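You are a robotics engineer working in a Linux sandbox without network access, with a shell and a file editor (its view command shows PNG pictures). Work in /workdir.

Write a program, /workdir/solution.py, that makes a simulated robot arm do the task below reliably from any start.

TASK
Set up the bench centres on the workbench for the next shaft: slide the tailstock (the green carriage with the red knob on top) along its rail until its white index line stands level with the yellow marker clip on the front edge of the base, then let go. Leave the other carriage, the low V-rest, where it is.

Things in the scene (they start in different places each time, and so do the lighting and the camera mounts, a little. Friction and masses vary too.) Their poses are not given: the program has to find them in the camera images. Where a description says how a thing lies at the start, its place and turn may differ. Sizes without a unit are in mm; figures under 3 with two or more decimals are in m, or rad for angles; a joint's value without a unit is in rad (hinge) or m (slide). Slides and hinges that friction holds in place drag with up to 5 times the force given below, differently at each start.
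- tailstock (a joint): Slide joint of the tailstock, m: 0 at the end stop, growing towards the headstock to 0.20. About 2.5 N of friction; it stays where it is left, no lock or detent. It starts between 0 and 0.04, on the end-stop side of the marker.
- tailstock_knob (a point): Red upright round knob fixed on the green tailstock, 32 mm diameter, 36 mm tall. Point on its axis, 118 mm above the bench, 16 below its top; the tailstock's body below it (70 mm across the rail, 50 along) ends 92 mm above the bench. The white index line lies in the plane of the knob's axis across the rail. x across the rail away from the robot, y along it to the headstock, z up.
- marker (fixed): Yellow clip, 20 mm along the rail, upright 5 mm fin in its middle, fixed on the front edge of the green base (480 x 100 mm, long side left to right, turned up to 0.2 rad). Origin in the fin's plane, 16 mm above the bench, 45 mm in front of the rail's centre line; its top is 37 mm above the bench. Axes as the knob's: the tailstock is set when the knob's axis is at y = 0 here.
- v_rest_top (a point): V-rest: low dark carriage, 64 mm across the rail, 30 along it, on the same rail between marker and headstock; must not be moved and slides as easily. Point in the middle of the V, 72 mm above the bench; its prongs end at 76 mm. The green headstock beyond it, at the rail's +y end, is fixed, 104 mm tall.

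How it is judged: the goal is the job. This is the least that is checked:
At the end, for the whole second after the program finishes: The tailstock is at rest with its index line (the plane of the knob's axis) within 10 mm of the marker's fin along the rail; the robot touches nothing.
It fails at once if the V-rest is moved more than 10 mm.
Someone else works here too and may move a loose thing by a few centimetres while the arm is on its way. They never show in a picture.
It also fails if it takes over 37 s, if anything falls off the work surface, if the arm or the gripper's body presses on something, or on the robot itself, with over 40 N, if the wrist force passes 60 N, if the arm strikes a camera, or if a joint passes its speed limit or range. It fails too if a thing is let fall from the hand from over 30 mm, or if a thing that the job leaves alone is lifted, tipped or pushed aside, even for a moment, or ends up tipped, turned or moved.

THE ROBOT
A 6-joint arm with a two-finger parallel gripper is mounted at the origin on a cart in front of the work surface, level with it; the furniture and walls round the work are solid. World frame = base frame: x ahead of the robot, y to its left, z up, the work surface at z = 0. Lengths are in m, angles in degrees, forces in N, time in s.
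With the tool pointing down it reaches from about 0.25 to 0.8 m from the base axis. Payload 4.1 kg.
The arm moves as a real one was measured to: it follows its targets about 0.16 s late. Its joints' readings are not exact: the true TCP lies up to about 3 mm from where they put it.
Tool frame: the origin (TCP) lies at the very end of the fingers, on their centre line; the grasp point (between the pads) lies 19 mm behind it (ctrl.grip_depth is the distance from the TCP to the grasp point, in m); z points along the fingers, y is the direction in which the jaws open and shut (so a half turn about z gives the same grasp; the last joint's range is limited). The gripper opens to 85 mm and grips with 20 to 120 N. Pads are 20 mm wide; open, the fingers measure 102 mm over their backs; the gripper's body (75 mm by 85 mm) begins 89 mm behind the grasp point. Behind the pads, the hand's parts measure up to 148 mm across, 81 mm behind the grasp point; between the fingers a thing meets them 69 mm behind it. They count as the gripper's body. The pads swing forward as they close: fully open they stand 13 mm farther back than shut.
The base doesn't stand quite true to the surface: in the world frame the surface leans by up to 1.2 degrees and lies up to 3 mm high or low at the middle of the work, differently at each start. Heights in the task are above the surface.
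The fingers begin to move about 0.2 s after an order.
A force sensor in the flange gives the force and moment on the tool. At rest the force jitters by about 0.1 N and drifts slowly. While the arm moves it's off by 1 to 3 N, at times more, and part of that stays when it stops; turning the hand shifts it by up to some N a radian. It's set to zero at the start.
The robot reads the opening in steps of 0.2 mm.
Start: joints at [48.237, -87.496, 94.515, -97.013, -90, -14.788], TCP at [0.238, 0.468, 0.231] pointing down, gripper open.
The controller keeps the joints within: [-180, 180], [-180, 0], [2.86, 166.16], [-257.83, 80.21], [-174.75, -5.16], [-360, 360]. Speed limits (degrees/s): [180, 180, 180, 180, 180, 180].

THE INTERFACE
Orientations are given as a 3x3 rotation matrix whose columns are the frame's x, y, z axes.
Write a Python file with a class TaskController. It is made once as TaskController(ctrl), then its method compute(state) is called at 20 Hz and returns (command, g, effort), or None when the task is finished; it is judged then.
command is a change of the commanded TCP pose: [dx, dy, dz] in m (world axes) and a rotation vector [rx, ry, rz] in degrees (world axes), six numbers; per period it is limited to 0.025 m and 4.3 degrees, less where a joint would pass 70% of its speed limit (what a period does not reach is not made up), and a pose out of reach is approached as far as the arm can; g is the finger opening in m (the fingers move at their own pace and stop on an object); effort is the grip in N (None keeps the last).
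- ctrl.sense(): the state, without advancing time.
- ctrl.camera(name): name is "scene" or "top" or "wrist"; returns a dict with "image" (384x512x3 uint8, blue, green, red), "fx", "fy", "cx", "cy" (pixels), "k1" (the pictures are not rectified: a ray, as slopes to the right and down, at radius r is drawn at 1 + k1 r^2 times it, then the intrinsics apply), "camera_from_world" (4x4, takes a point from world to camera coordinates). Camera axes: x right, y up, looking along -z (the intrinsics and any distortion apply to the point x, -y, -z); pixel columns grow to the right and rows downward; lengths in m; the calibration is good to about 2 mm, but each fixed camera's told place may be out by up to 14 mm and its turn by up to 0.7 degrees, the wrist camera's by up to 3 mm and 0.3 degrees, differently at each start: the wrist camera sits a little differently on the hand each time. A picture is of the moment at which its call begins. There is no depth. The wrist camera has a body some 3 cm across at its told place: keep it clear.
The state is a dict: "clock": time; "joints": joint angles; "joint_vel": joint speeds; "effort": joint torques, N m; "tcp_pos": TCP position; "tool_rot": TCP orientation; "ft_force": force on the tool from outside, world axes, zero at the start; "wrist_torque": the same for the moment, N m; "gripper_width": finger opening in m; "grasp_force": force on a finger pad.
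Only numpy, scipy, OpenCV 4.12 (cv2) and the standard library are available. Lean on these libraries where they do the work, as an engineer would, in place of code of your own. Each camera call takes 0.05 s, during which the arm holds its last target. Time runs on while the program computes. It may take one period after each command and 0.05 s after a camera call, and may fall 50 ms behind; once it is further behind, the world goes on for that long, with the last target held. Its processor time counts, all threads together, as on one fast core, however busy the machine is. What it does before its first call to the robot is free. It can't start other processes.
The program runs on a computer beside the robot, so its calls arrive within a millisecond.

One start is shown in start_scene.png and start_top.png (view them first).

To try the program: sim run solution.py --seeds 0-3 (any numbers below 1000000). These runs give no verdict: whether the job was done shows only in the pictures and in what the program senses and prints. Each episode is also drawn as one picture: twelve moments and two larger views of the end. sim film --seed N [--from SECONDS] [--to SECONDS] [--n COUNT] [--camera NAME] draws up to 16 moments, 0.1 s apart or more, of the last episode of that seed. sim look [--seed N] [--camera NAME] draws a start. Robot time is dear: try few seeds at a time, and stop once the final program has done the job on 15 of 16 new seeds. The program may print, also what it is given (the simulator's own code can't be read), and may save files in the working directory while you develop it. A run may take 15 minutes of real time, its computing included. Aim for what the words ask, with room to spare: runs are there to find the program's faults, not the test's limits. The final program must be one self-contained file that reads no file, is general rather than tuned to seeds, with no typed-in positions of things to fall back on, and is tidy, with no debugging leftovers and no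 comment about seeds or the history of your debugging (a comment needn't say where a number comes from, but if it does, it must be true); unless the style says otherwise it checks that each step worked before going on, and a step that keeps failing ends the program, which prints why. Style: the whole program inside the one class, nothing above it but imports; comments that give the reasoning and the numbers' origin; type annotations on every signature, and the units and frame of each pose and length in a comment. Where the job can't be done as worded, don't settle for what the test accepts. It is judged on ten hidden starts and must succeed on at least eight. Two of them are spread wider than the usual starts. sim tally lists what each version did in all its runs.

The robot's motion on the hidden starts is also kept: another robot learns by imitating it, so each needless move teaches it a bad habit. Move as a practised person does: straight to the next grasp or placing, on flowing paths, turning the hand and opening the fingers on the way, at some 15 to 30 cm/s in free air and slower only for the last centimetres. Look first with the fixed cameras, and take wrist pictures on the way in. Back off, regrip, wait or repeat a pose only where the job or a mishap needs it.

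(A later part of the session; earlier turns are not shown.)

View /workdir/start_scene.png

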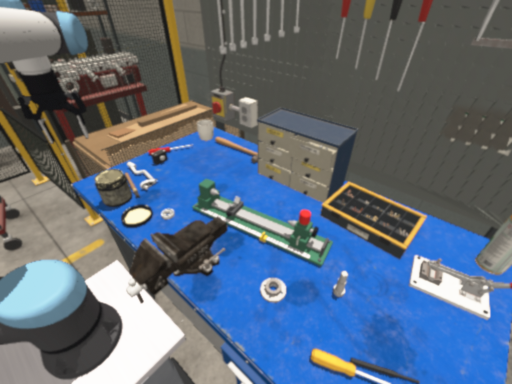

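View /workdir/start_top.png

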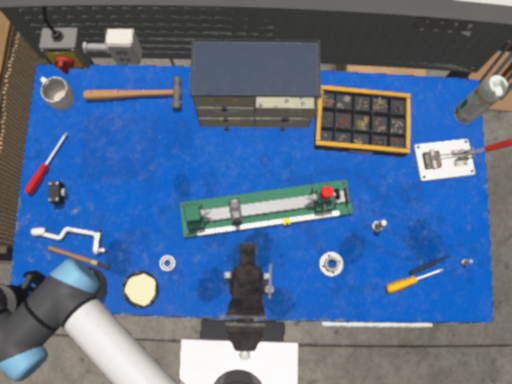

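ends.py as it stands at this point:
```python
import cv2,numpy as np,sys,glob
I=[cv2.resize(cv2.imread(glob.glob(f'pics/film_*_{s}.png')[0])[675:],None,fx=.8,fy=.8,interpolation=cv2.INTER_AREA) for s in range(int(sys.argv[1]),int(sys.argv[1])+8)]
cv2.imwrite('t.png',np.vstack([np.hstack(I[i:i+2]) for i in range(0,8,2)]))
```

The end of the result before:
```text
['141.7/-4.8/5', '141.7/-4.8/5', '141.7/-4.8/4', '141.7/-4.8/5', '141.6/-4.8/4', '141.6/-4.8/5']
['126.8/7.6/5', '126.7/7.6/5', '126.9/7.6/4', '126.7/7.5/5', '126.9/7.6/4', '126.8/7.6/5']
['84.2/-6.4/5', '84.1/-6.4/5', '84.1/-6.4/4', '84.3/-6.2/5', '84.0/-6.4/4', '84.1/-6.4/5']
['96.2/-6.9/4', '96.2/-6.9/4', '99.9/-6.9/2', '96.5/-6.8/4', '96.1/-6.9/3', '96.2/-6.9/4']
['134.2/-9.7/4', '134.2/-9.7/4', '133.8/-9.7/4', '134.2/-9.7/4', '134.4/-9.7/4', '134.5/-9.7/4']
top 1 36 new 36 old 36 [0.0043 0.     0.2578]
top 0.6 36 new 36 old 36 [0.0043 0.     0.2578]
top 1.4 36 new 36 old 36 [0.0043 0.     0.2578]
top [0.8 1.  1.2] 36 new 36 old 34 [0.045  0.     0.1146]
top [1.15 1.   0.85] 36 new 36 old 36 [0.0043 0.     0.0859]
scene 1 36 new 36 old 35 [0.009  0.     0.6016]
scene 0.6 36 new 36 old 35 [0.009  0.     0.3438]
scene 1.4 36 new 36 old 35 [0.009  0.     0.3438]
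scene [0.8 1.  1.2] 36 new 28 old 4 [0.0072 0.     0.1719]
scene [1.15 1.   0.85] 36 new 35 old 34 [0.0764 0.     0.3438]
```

```bash
cd /workdir; sim run solution.py --seeds 300-315 | grep -v drawn | paste - - - - | sed 's/peaks (forces[^{]*//; s/printed://'; python3 ends.py 300; cp t.png s.png; python3 ends.py 308; sim tally
```

View /workdir/s.png

View /workdir/t.png

```bash
cd /workdir; sed -n 195,420p solution.py
```

```text
seed 300: ran (7.95 s)	  {'wrist_N': 13.95, 'joint_speed': 0.25}	  	    Done: the index line is 0.3 mm from the fin.
seed 301: ran (8.2 s)	  {'wrist_N': 11.33, 'joint_speed': 0.21}	  	    Done: the index line is 0.8 mm from the fin.
seed 302: ran (7.4 s)	  {'wrist_N': 11.17, 'joint_speed': 0.21}	  	    Done: the index line is 0.1 mm from the fin.
seed 303: ran (8.0 s)	  {'wrist_N': 13.35, 'joint_speed': 0.23}	  	    Done: the index line is 0.5 mm from the fin.
seed 304: ran (8.1 s)	  {'wrist_N': 7.96, 'joint_speed': 0.22}	  	    Done: the index line is 0.2 mm from the fin.
seed 305: ran (7.6 s)	  {'wrist_N': 13.94, 'joint_speed': 0.23}	  	    Done: the index line is 0.0 mm from the fin.
seed 306: ran (8.4 s)	  {'wrist_N': 20.58, 'joint_speed': 0.22}	  	    Done: the index line is 0.1 mm from the fin.
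seed 307: ran (7.25 s)	  {'wrist_N': 17.98, 'joint_speed': 0.22}	  	    Done: the index line is 0.0 mm from the fin.
seed 308: ran (7.35 s)	  {'wrist_N': 10.22, 'joint_speed': 0.23}	  	    Done: the index line is 0.5 mm from the fin.
seed 309: ran (7.8 s)	  {'wrist_N': 9.9, 'joint_speed': 0.21}	  	    Done: the index line is 0.1 mm from the fin.
seed 310: ran (7.45 s)	  {'wrist_N': 13.97, 'joint_speed': 0.22}	  	    Done: the index line is 0.4 mm from the fin.
seed 311: ran (7.75 s)	  {'wrist_N': 13.53, 'joint_speed': 0.23}	  	    Done: the index line is 0.9 mm from the fin.
seed 312: ran (7.8 s)	  {'wrist_N': 11.78, 'joint_speed': 0.23}	  	    Done: the index line is 0.6 mm from the fin.
seed 313: ran (7.6 s)	  {'wrist_N': 13.72, 'joint_speed': 0.23}	  	    Done: the index line is 0.2 mm from the fin.
seed 314: ran (7.3 s)	  {'wrist_N': 11.69, 'joint_speed': 0.25}	  	    Done: the index line is 0.5 mm from the fin.
seed 315: ran (7.7 s)	  {'wrist_N': 10.38, 'joint_speed': 0.21}	  	    Done: the index line is 0.3 mm from the fin.
16 run			
version 1, probe.py: 1 runs, on seeds 2; peak wrist force 0 N, highest fall 0 mm, largest shift of a thing to be left alone 0 mm
version 2, probe2.py: 2 runs, on seeds 2-3; peak wrist force 2 N, highest fall 0 mm, largest shift of a thing to be left alone 0 mm
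version 3, dev.py: 2 runs, on seeds 2,5; peak wrist force 22 N, highest fall 0 mm, largest shift of a thing to be left alone 0 mm
version 4, dev.py: 4 runs, on seeds 5-8; peak wrist force 15 N, highest fall 0 mm, largest shift of a thing to be left alone 0 mm
version 5, fault.py: 1 runs, on seeds 9; peak wrist force 21 N, highest fall 0 mm, largest shift of a thing to be left alone 0 mm
version 6, dev.py: 3 runs, on seeds 10-12; peak wrist force 14 N, highest fall 0 mm, largest shift of a thing to be left alone 0 mm
version 7, solution.py: 8 runs, on seeds 200-207; peak wrist force 16 N, highest fall 0 mm, largest shift of a thing to be left alone 0 mm
version 8, solution.py as it stands: 16 runs, on seeds 300-315; peak wrist force 21 N, highest fall 0 mm, largest shift of a thing to be left alone 0 mm
```

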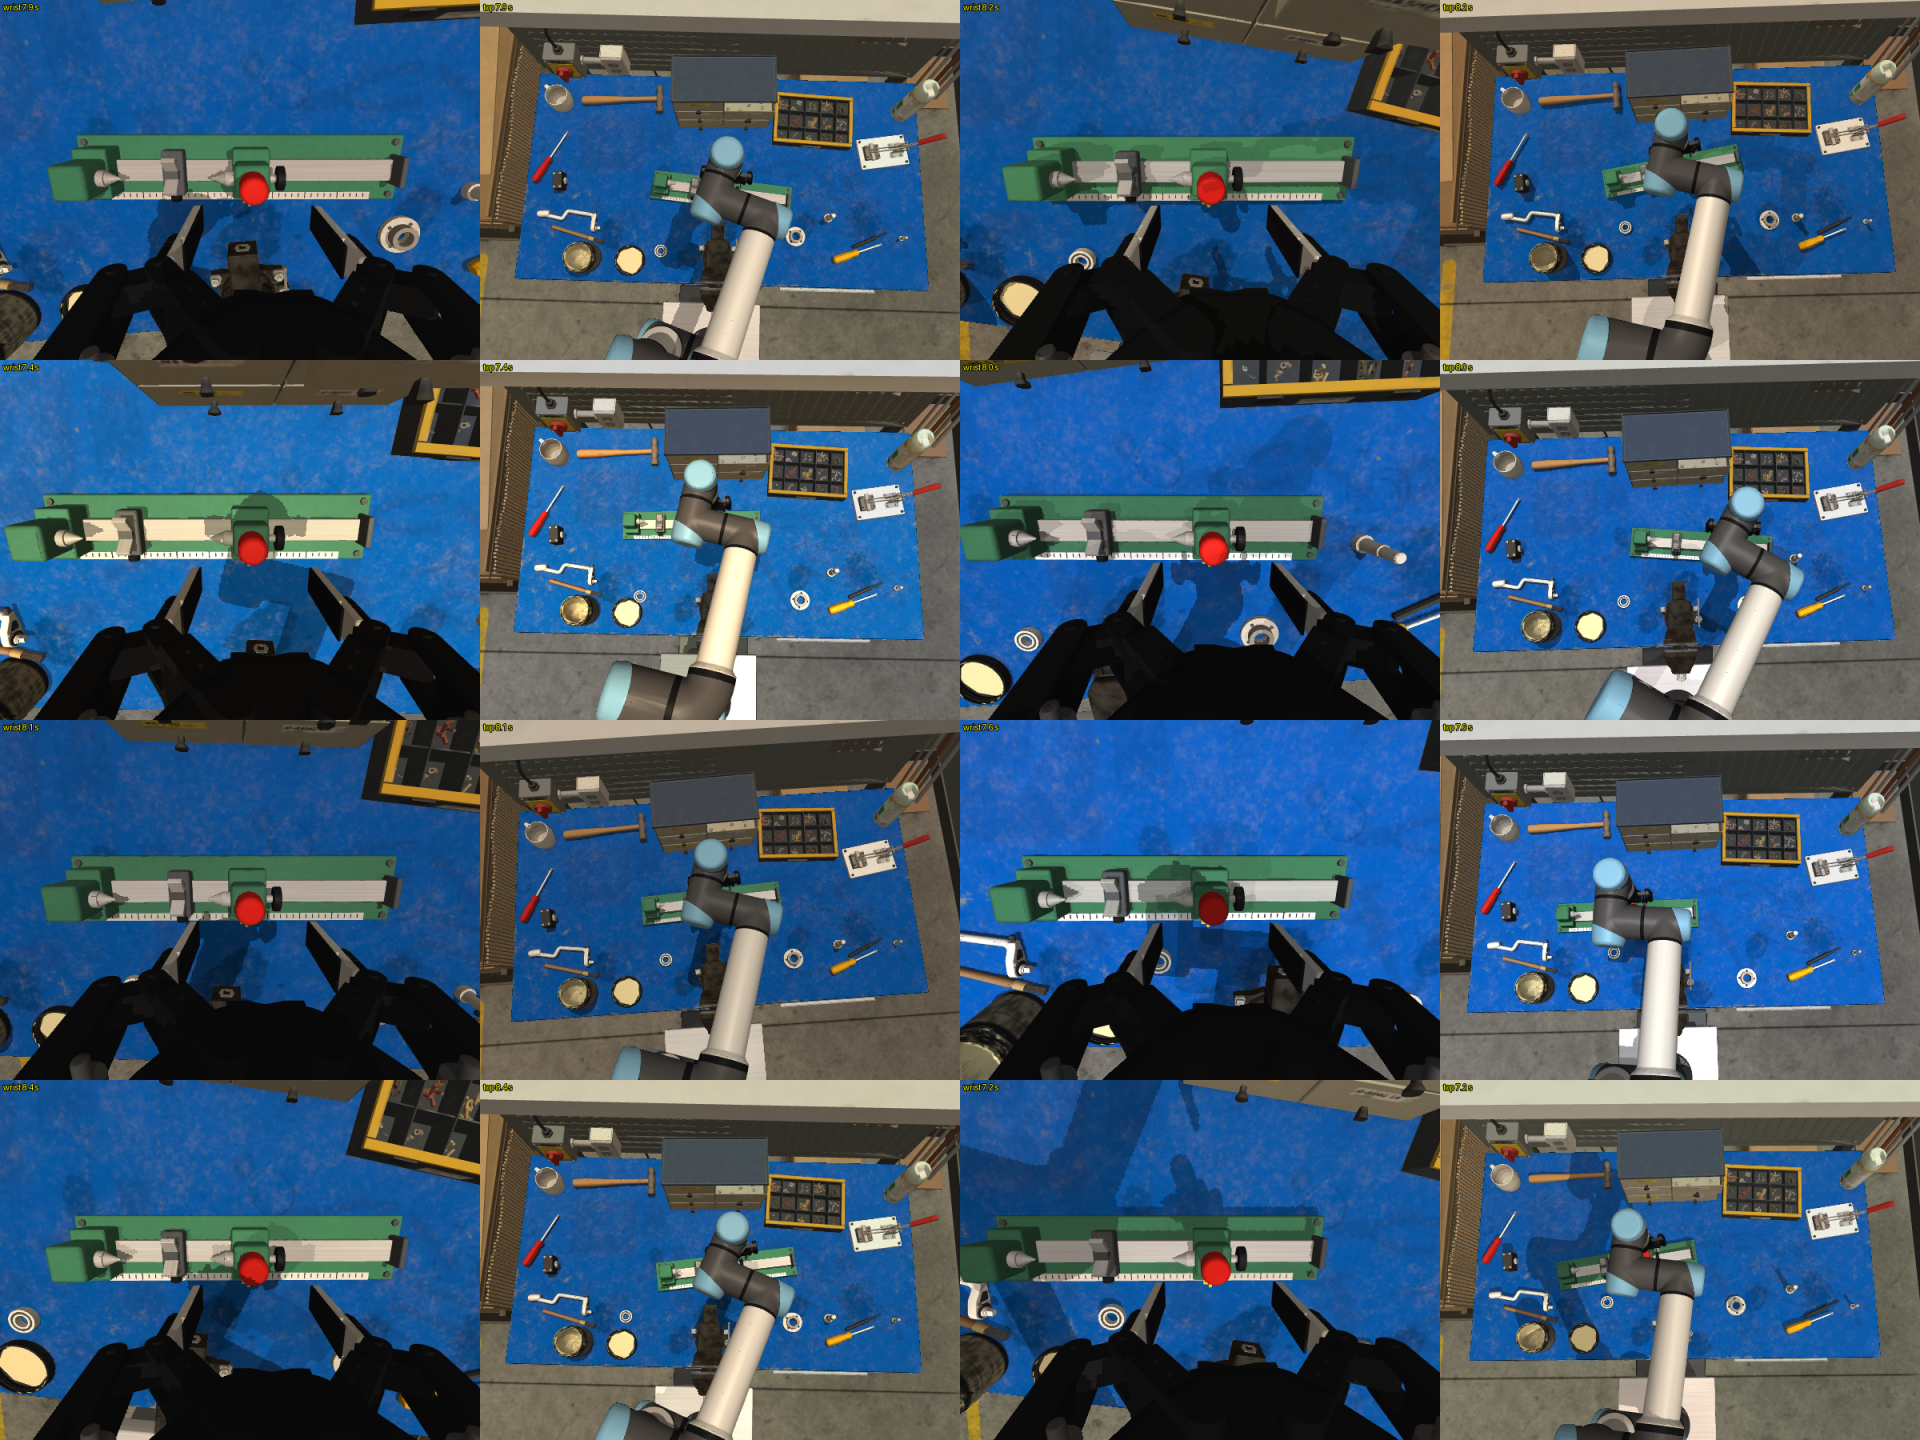

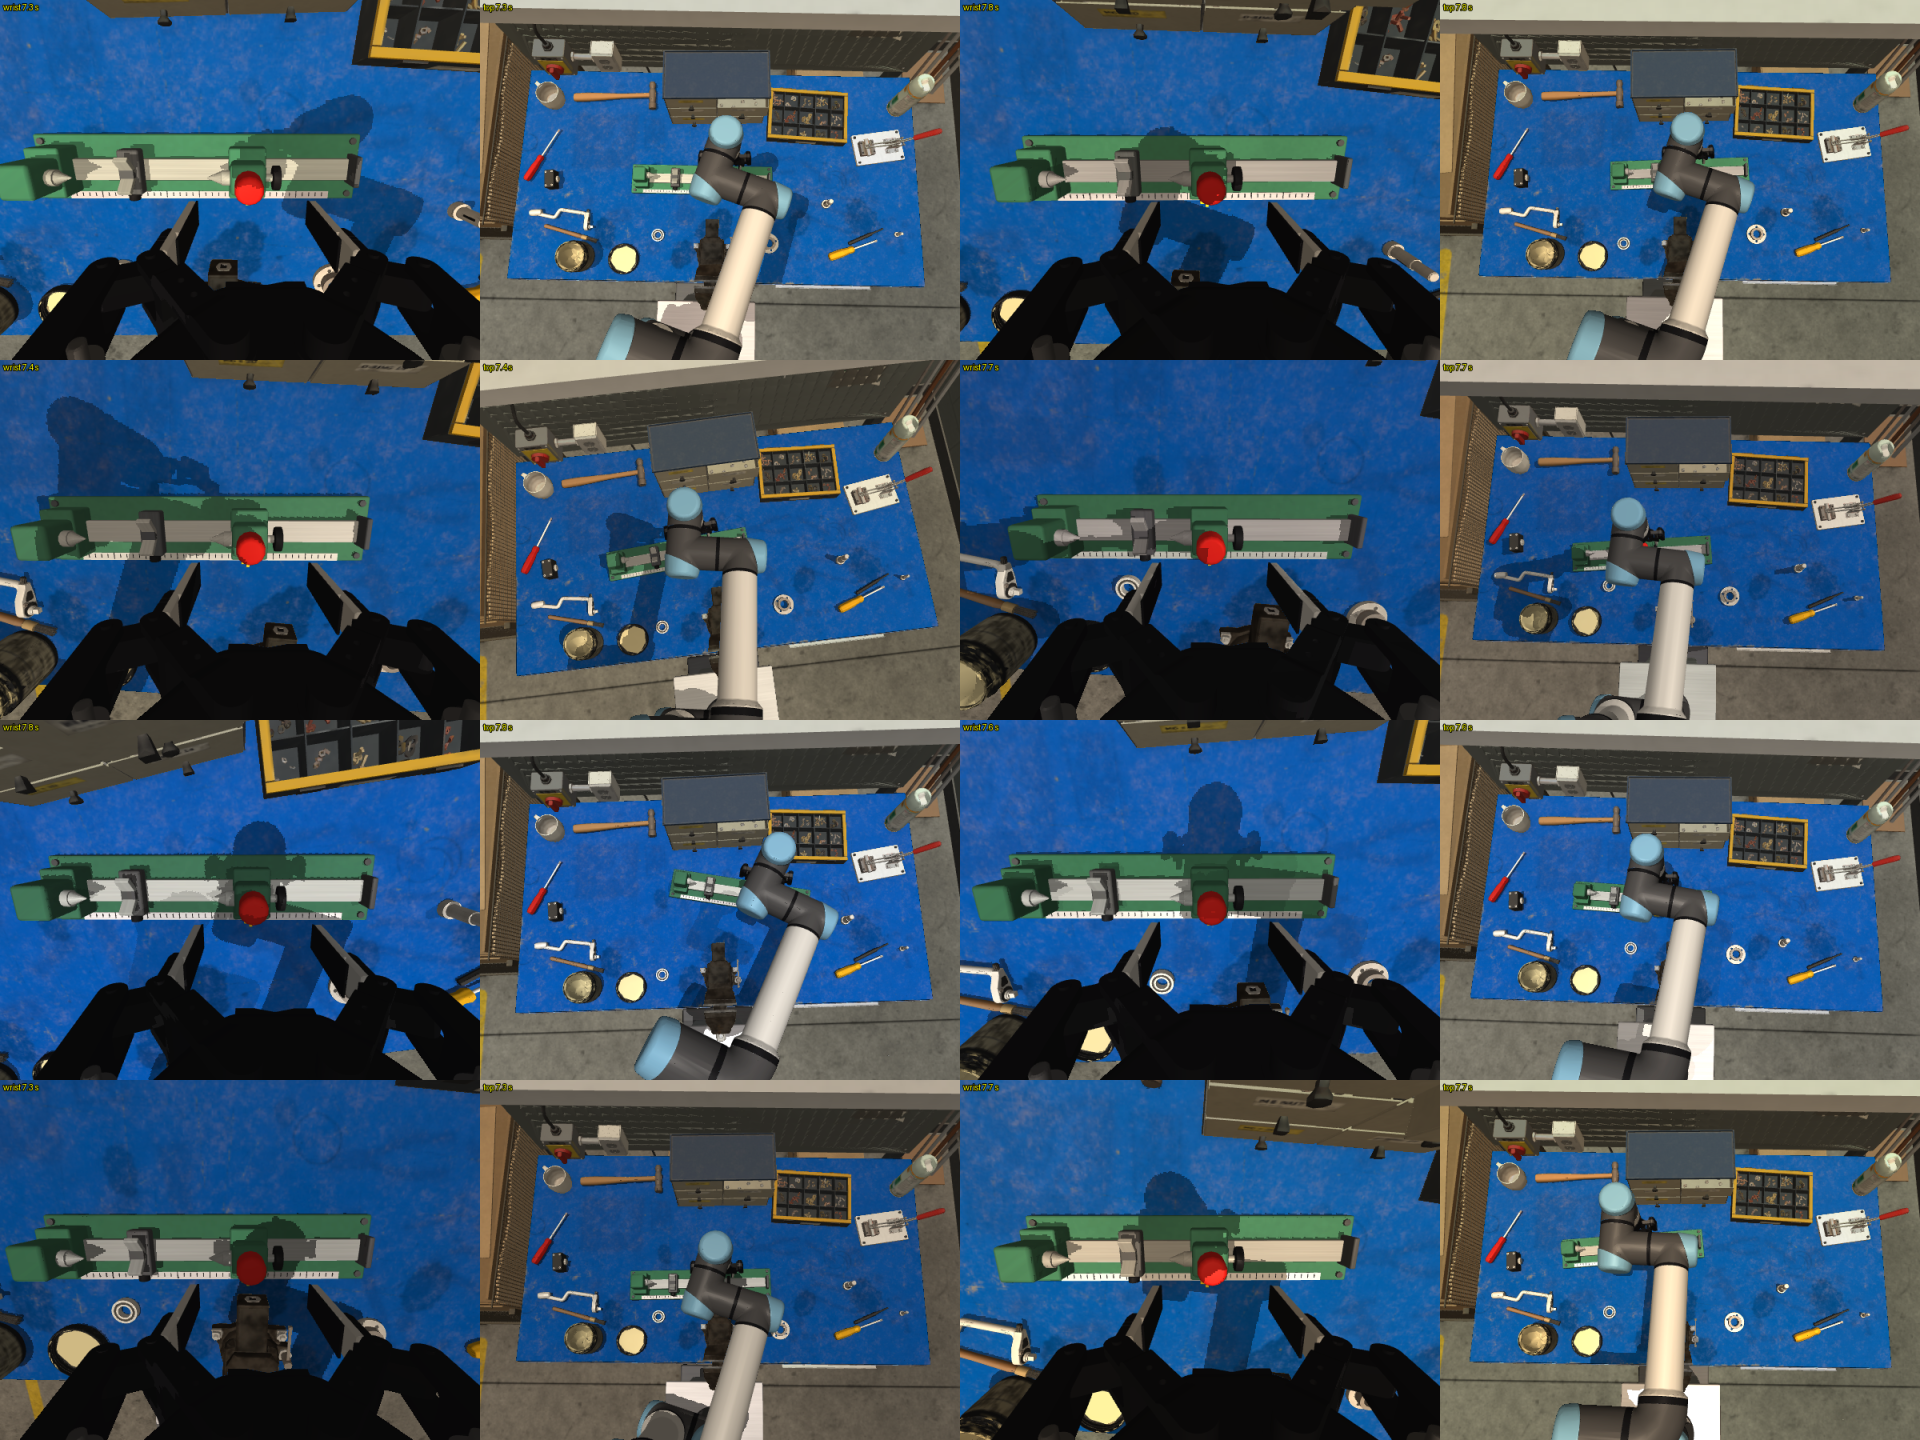

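```text

    def _push(self) -> Step:
        """Move the knob along the rail to the marker, yielding to forces in other directions.

        The pictures give the rail's heading to about a degree and miss the bench's lean. The
        knob stands 100 mm above the marker, so a lean of 1.2 degrees would put the index line
        2 mm out. The rail guides the hand, so the way travelled gives its true direction.
        """
        self.pushed = True
        sense = np.sign(self._gap())
        start, seen_along = np.array(self.state["tcp_pos"], float), self.along
        start_force = np.array(self.state["ft_force"], float)
        hold = self.knob - self.target
        speed, settled = 0.0, 0
        while settled < self.SETTLE_PERIODS:
            force = self.state["ft_force"] - self.rest_force
            if np.linalg.norm(force) > self.JAM_FORCE:
                self.target = np.array(self.state["tcp_pos"], float)
                return f"the tailstock jammed ({np.linalg.norm(force):.0f} N)"
            if not self._holding():
                return "the knob slipped out of the jaws"

            # The direction seen counts as 2 cm of travel, which steadies the first periods.
            way = 0.02 * seen_along + sense * (self.state["tcp_pos"] - start)
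            self.along = way / np.linalg.norm(way)
            # The drag bends the arm, so the knob trails the commanded place.
            knob = self.target + hold + self.FLEX * (self.state["ft_force"] - start_force)
            left = sense * (self.marker - knob) @ self.along
            if settled or left < 0.0003:
                settled, step = settled + 1, 0.0
            else:
                speed = self._pace(speed, left, self.SLIDE_SPEED, self.PERIOD)
                step = min(left, speed * self.PERIOD)

            side = force - (force @ self.along) * self.along
            side -= np.clip(side, -self.FORCE_NOISE, self.FORCE_NOISE)
            yield self._order(self.target + sense * step * self.along
                              + self.GIVE * self.PERIOD * side)
        return None

    def _let_go(self) -> Step:
        """Open, and rise straight up as soon as the pads are off the knob."""
        self.opening = self.OPEN
        deadline = self.state["clock"] + 2.0
        while self.state["gripper_width"] < self.KNOB_WIDTH + 0.002:
            if self.state["clock"] > deadline:
                return "the gripper does not open"
            yield self._order(self.target)
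        yield from self._move(np.append(self.target[:2], max(self.target[2], self.CLEAR_HEIGHT)))
        return None

    def _inspect(self) -> str | None:
        """Check the released tailstock. It now hides the marker, whose place is remembered."""
        if not self._look_at_knob(self.ctrl.camera("wrist")):
            return "the knob cannot be seen after letting go"
        if abs(self._gap()) > self.END_TOLERANCE:
            return f"the tailstock stands {1000 * abs(self._gap()):.0f} mm from the marker"
        return None

    def _doubt(self) -> str | None:
        """Why the hand should not go down to the knob, or None if all is clear."""
        if self.state["clock"] - self.knob_seen > 1.0:
            return "the wrist camera does not see the knob"
        if self.marker is None:
            return "the wrist camera has not seen the marker"
        ahead = (self.knob - self.marker) @ self._across()
        if abs(ahead - self.MARKER_AHEAD) > 0.020 or abs(self._gap()) > self.TRAVEL + 0.010:
            self.marker, self.marker_rays = None, []
            return "the marker does not lie beside the tailstock's travel"
        return None

    def _holding(self) -> bool:
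        """Whether the jaws stand at the knob's width; squeezing it, they read 3 mm less."""
        return abs(self.state["gripper_width"] - (self.KNOB_WIDTH - 0.003)) < 0.005

    def _gap(self) -> float:
        """Distance (m) along the rail from the knob's axis to the marker's fin."""
        return float((self.marker - self.knob) @ self.along)

    def _across(self) -> np.ndarray:
        """Level unit vector across the rail, away from the robot."""
        return np.array([self.along[1], -self.along[0], 0.0])

    def _rail_yaw(self) -> float:
        """Tool heading (rad) with the jaws along the rail; of the two, the nearer to the start."""
        return float(np.arctan2(-self.along[0], self.along[1]))

    # ---------------------------------------------------------------- motion

    def _pace(self, speed: float, left: float, limit: float, dt: float) -> float:
        """Next path speed (m/s): speed up to `limit`, brake to arrive `left` m on at 1 cm/s."""
        braking = np.sqrt(2 * self.SLOW_DOWN * max(left - 0.5 * speed * dt, 0.0))
        return float(min(limit, speed + self.SPEED_UP * dt, max(braking, 0.01)))

    def _move(self, goal: np.ndarray) -> Generator[Order, None, None]:
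        """Take the TCP to `goal` (m, world) in a straight line."""
        speed = 0.0
        while (left := float(np.linalg.norm(goal - self.target))) > 1e-6:
            speed = self._pace(speed, left, self.FREE_SPEED, self.PERIOD)
            share = min(1.0, speed * self.PERIOD / left)
            yield self._order(self.target + share * (goal - self.target))

    def _order(self, position: np.ndarray, yaw: float | None = None) -> Order:
        """One period's order towards a TCP position (m, world) and heading (rad, about z)."""
        step = position - self.target
        step *= self.MAX_STEP / max(np.linalg.norm(step), self.MAX_STEP)
        turn = 0.0 if yaw is None else float(np.clip(yaw - self.yaw, -self.MAX_TURN, self.MAX_TURN))
        self.target = self.target + step
        self.yaw += turn
        return np.append(step, [0.0, 0.0, np.degrees(turn)]), self.opening, self.GRIP

    # ---------------------------------------------------------------- finding things

    def _survey(self, name: str) -> bool:
        """Find base, rail direction and knob with a fixed camera, to within some 3 cm."""
        view = self.ctrl.camera(name)
        green = self._mask(view, self.GREEN)
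        green = cv2.morphologyEx(green, cv2.MORPH_OPEN, np.ones((2, 2), np.uint8))  # no specks
        edges = green > cv2.erode(green, np.ones((3, 3), np.uint8))
        # The carriages cut the green into pieces; those up to 15 pixels apart are one thing.
        _, groups, stats, _ = cv2.connectedComponentsWithStats(
            cv2.dilate(green, np.ones((15, 15), np.uint8)))
        for group in 1 + np.argsort(-stats[1:, cv2.CC_STAT_AREA])[:3]:
            pixels = np.argwhere(edges & (groups == group))[:, ::-1]
            points = self._on_plane(view, pixels, self.BASE_TOP)[:, :2]
            middle, sides, _ = cv2.minAreaRect(points.astype(np.float32))
            # The headstock's height lengthens the outline in a slanting view.
            if not 0.85 < max(sides) / self.BASE_LENGTH < 1.45:
                continue
            self.centre = np.append(middle, self.BASE_TOP)
            self.along = self._edge_direction(points)
            for point in self._blobs(view, self.RED, self.KNOB_MIDDLE, self.KNOB_AREA):
                if self._in_travel(point, 0.0):
                    self.knob = point
                    return True
        return False

    def _look(self) -> None:
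        """Update knob, marker and rail direction from one wrist picture."""
        tcp = self.ctrl.sense()["tcp_pos"]
        view = self.ctrl.camera("wrist")
        self._look_at_knob(view)
        # Low down the fingers may cover part of the marker; once pushed, the tailstock may.
        if tcp[2] > self.CLEAR_HEIGHT - 0.005 and (self.marker is None or not self.pushed):
            self._look_at_rail(view)
            self._look_at_marker(view)

    def _look_at_knob(self, view: dict[str, Any]) -> bool:
        """Take the knob's place from this picture alone, as someone may have moved it."""
        for point in self._blobs(view, self.RED, self.KNOB_MIDDLE, self.KNOB_AREA):
            if self._in_travel(point, 0.0):
                self.knob, self.knob_seen = point, self.state["clock"]
                return True
        return False

    def _look_at_rail(self, view: dict[str, Any]) -> None:
        """Take the rail's direction from the base's long edges, if 30 cm of them show."""
        outlines, _ = cv2.findContours(self._mask(view, self.GREEN), cv2.RETR_LIST,
                                       cv2.CHAIN_APPROX_NONE)
        outlines = [outline for outline in outlines if len(outline) > 100]  # no specks
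        if outlines:
            points = self._on_plane(view, np.concatenate(outlines), self.BASE_TOP)
            points = points[np.abs((points - self.centre) @ self._across()) < 0.10]
            if len(points) and np.ptp(points @ self.along) > 0.30:
                self.along = self._edge_direction(points[:, :2])

    def _look_at_marker(self, view: dict[str, Any]) -> None:
        """Add a sighting of the marker and update its place.

        The least-squares crossing of all the rays gives its height, which the bench leaves
        uncertain. Its place is taken on the newest ray: that view is the most like those of
        the held knob, so the camera's mounting errors largely cancel between the two.
        """
        points = [point for point in self._blobs(view, self.YELLOW, self.MARKER_MIDDLE,
                                                 self.MARKER_AREA)
                  if self._in_travel(point, -self.MARKER_AHEAD)]
        if not points:
            return
        expected = self.centre if self.marker is None else self.marker
        point = min(points, key=lambda candidate: np.linalg.norm(candidate - expected))
        if np.linalg.norm((point - expected)[:2]) > 0.015:
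            self.marker_rays = []  # earlier sightings, if any, disagree: trust the newest
        camera = np.linalg.inv(view["camera_from_world"])[:3, 3]
        self.marker_rays.append((camera, (point - camera) / np.linalg.norm(point - camera)))
        # The nominal height (taken as good to 6 mm, against 1 mm for a ray) settles a lone ray.
        normal = np.diag([0.0, 0.0, (1 / 6) ** 2])
        right = normal @ [0.0, 0.0, self.MARKER_MIDDLE]
        for origin, ray in self.marker_rays:
            square = np.eye(3) - np.outer(ray, ray)
            normal, right = normal + square, right + square @ origin
        height = np.linalg.solve(normal, right)[2]
        self.marker = camera + (point - camera) * (height - camera[2]) / (point[2] - camera[2])

    def _in_travel(self, point: np.ndarray, across: float) -> bool:
        """Whether `point` (m, world) is level with the tailstock's travel, `across` m off the rail.

        The travel runs from the base's end-stop end to just past its middle. The 6 cm of
        slack is twice the error of the fixed camera that placed the base.
        """
        offset = point - self.centre
        return bool(abs(offset @ self._across() - across) < 0.06
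                    and -self.BASE_LENGTH / 2 - 0.06 < offset @ self.along < 0.04 + 0.06)

    @staticmethod
    def _edge_direction(points: np.ndarray) -> np.ndarray:
        """Unit vector along the straight edges among `points` (N x 2, m), pointing to +y.

        Seen along the edges, the points pile up in few bins; the carriages' outlines do not.
        The search covers twice the stated 0.2 rad, first coarsely and then finely.
        """
        points = points - points.mean(axis=0)
        best = 0.0
        for span, bin_width in ((0.4, 0.006), (0.03, 0.0015)):
            angles = best + np.linspace(-span, span, 41)
            scores = []
            for angle in angles:
                across = points @ [np.cos(angle), np.sin(angle)]
                # Quarter-width bins, then smoothed, so that bin borders favour no angle.
                counts = np.bincount(((across - across.min()) * 4 / bin_width).astype(int))
                scores.append(np.sum(np.convolve(counts, [1, 2, 3, 4, 3, 2, 1]) ** 2))
            best = angles[np.argmax(scores)]
        return np.array([-np.sin(best), np.cos(best), 0.0])

    # ---------------------------------------------------------------- pictures

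    def _blobs(self, view: dict[str, Any], colour: tuple, height: float,
```

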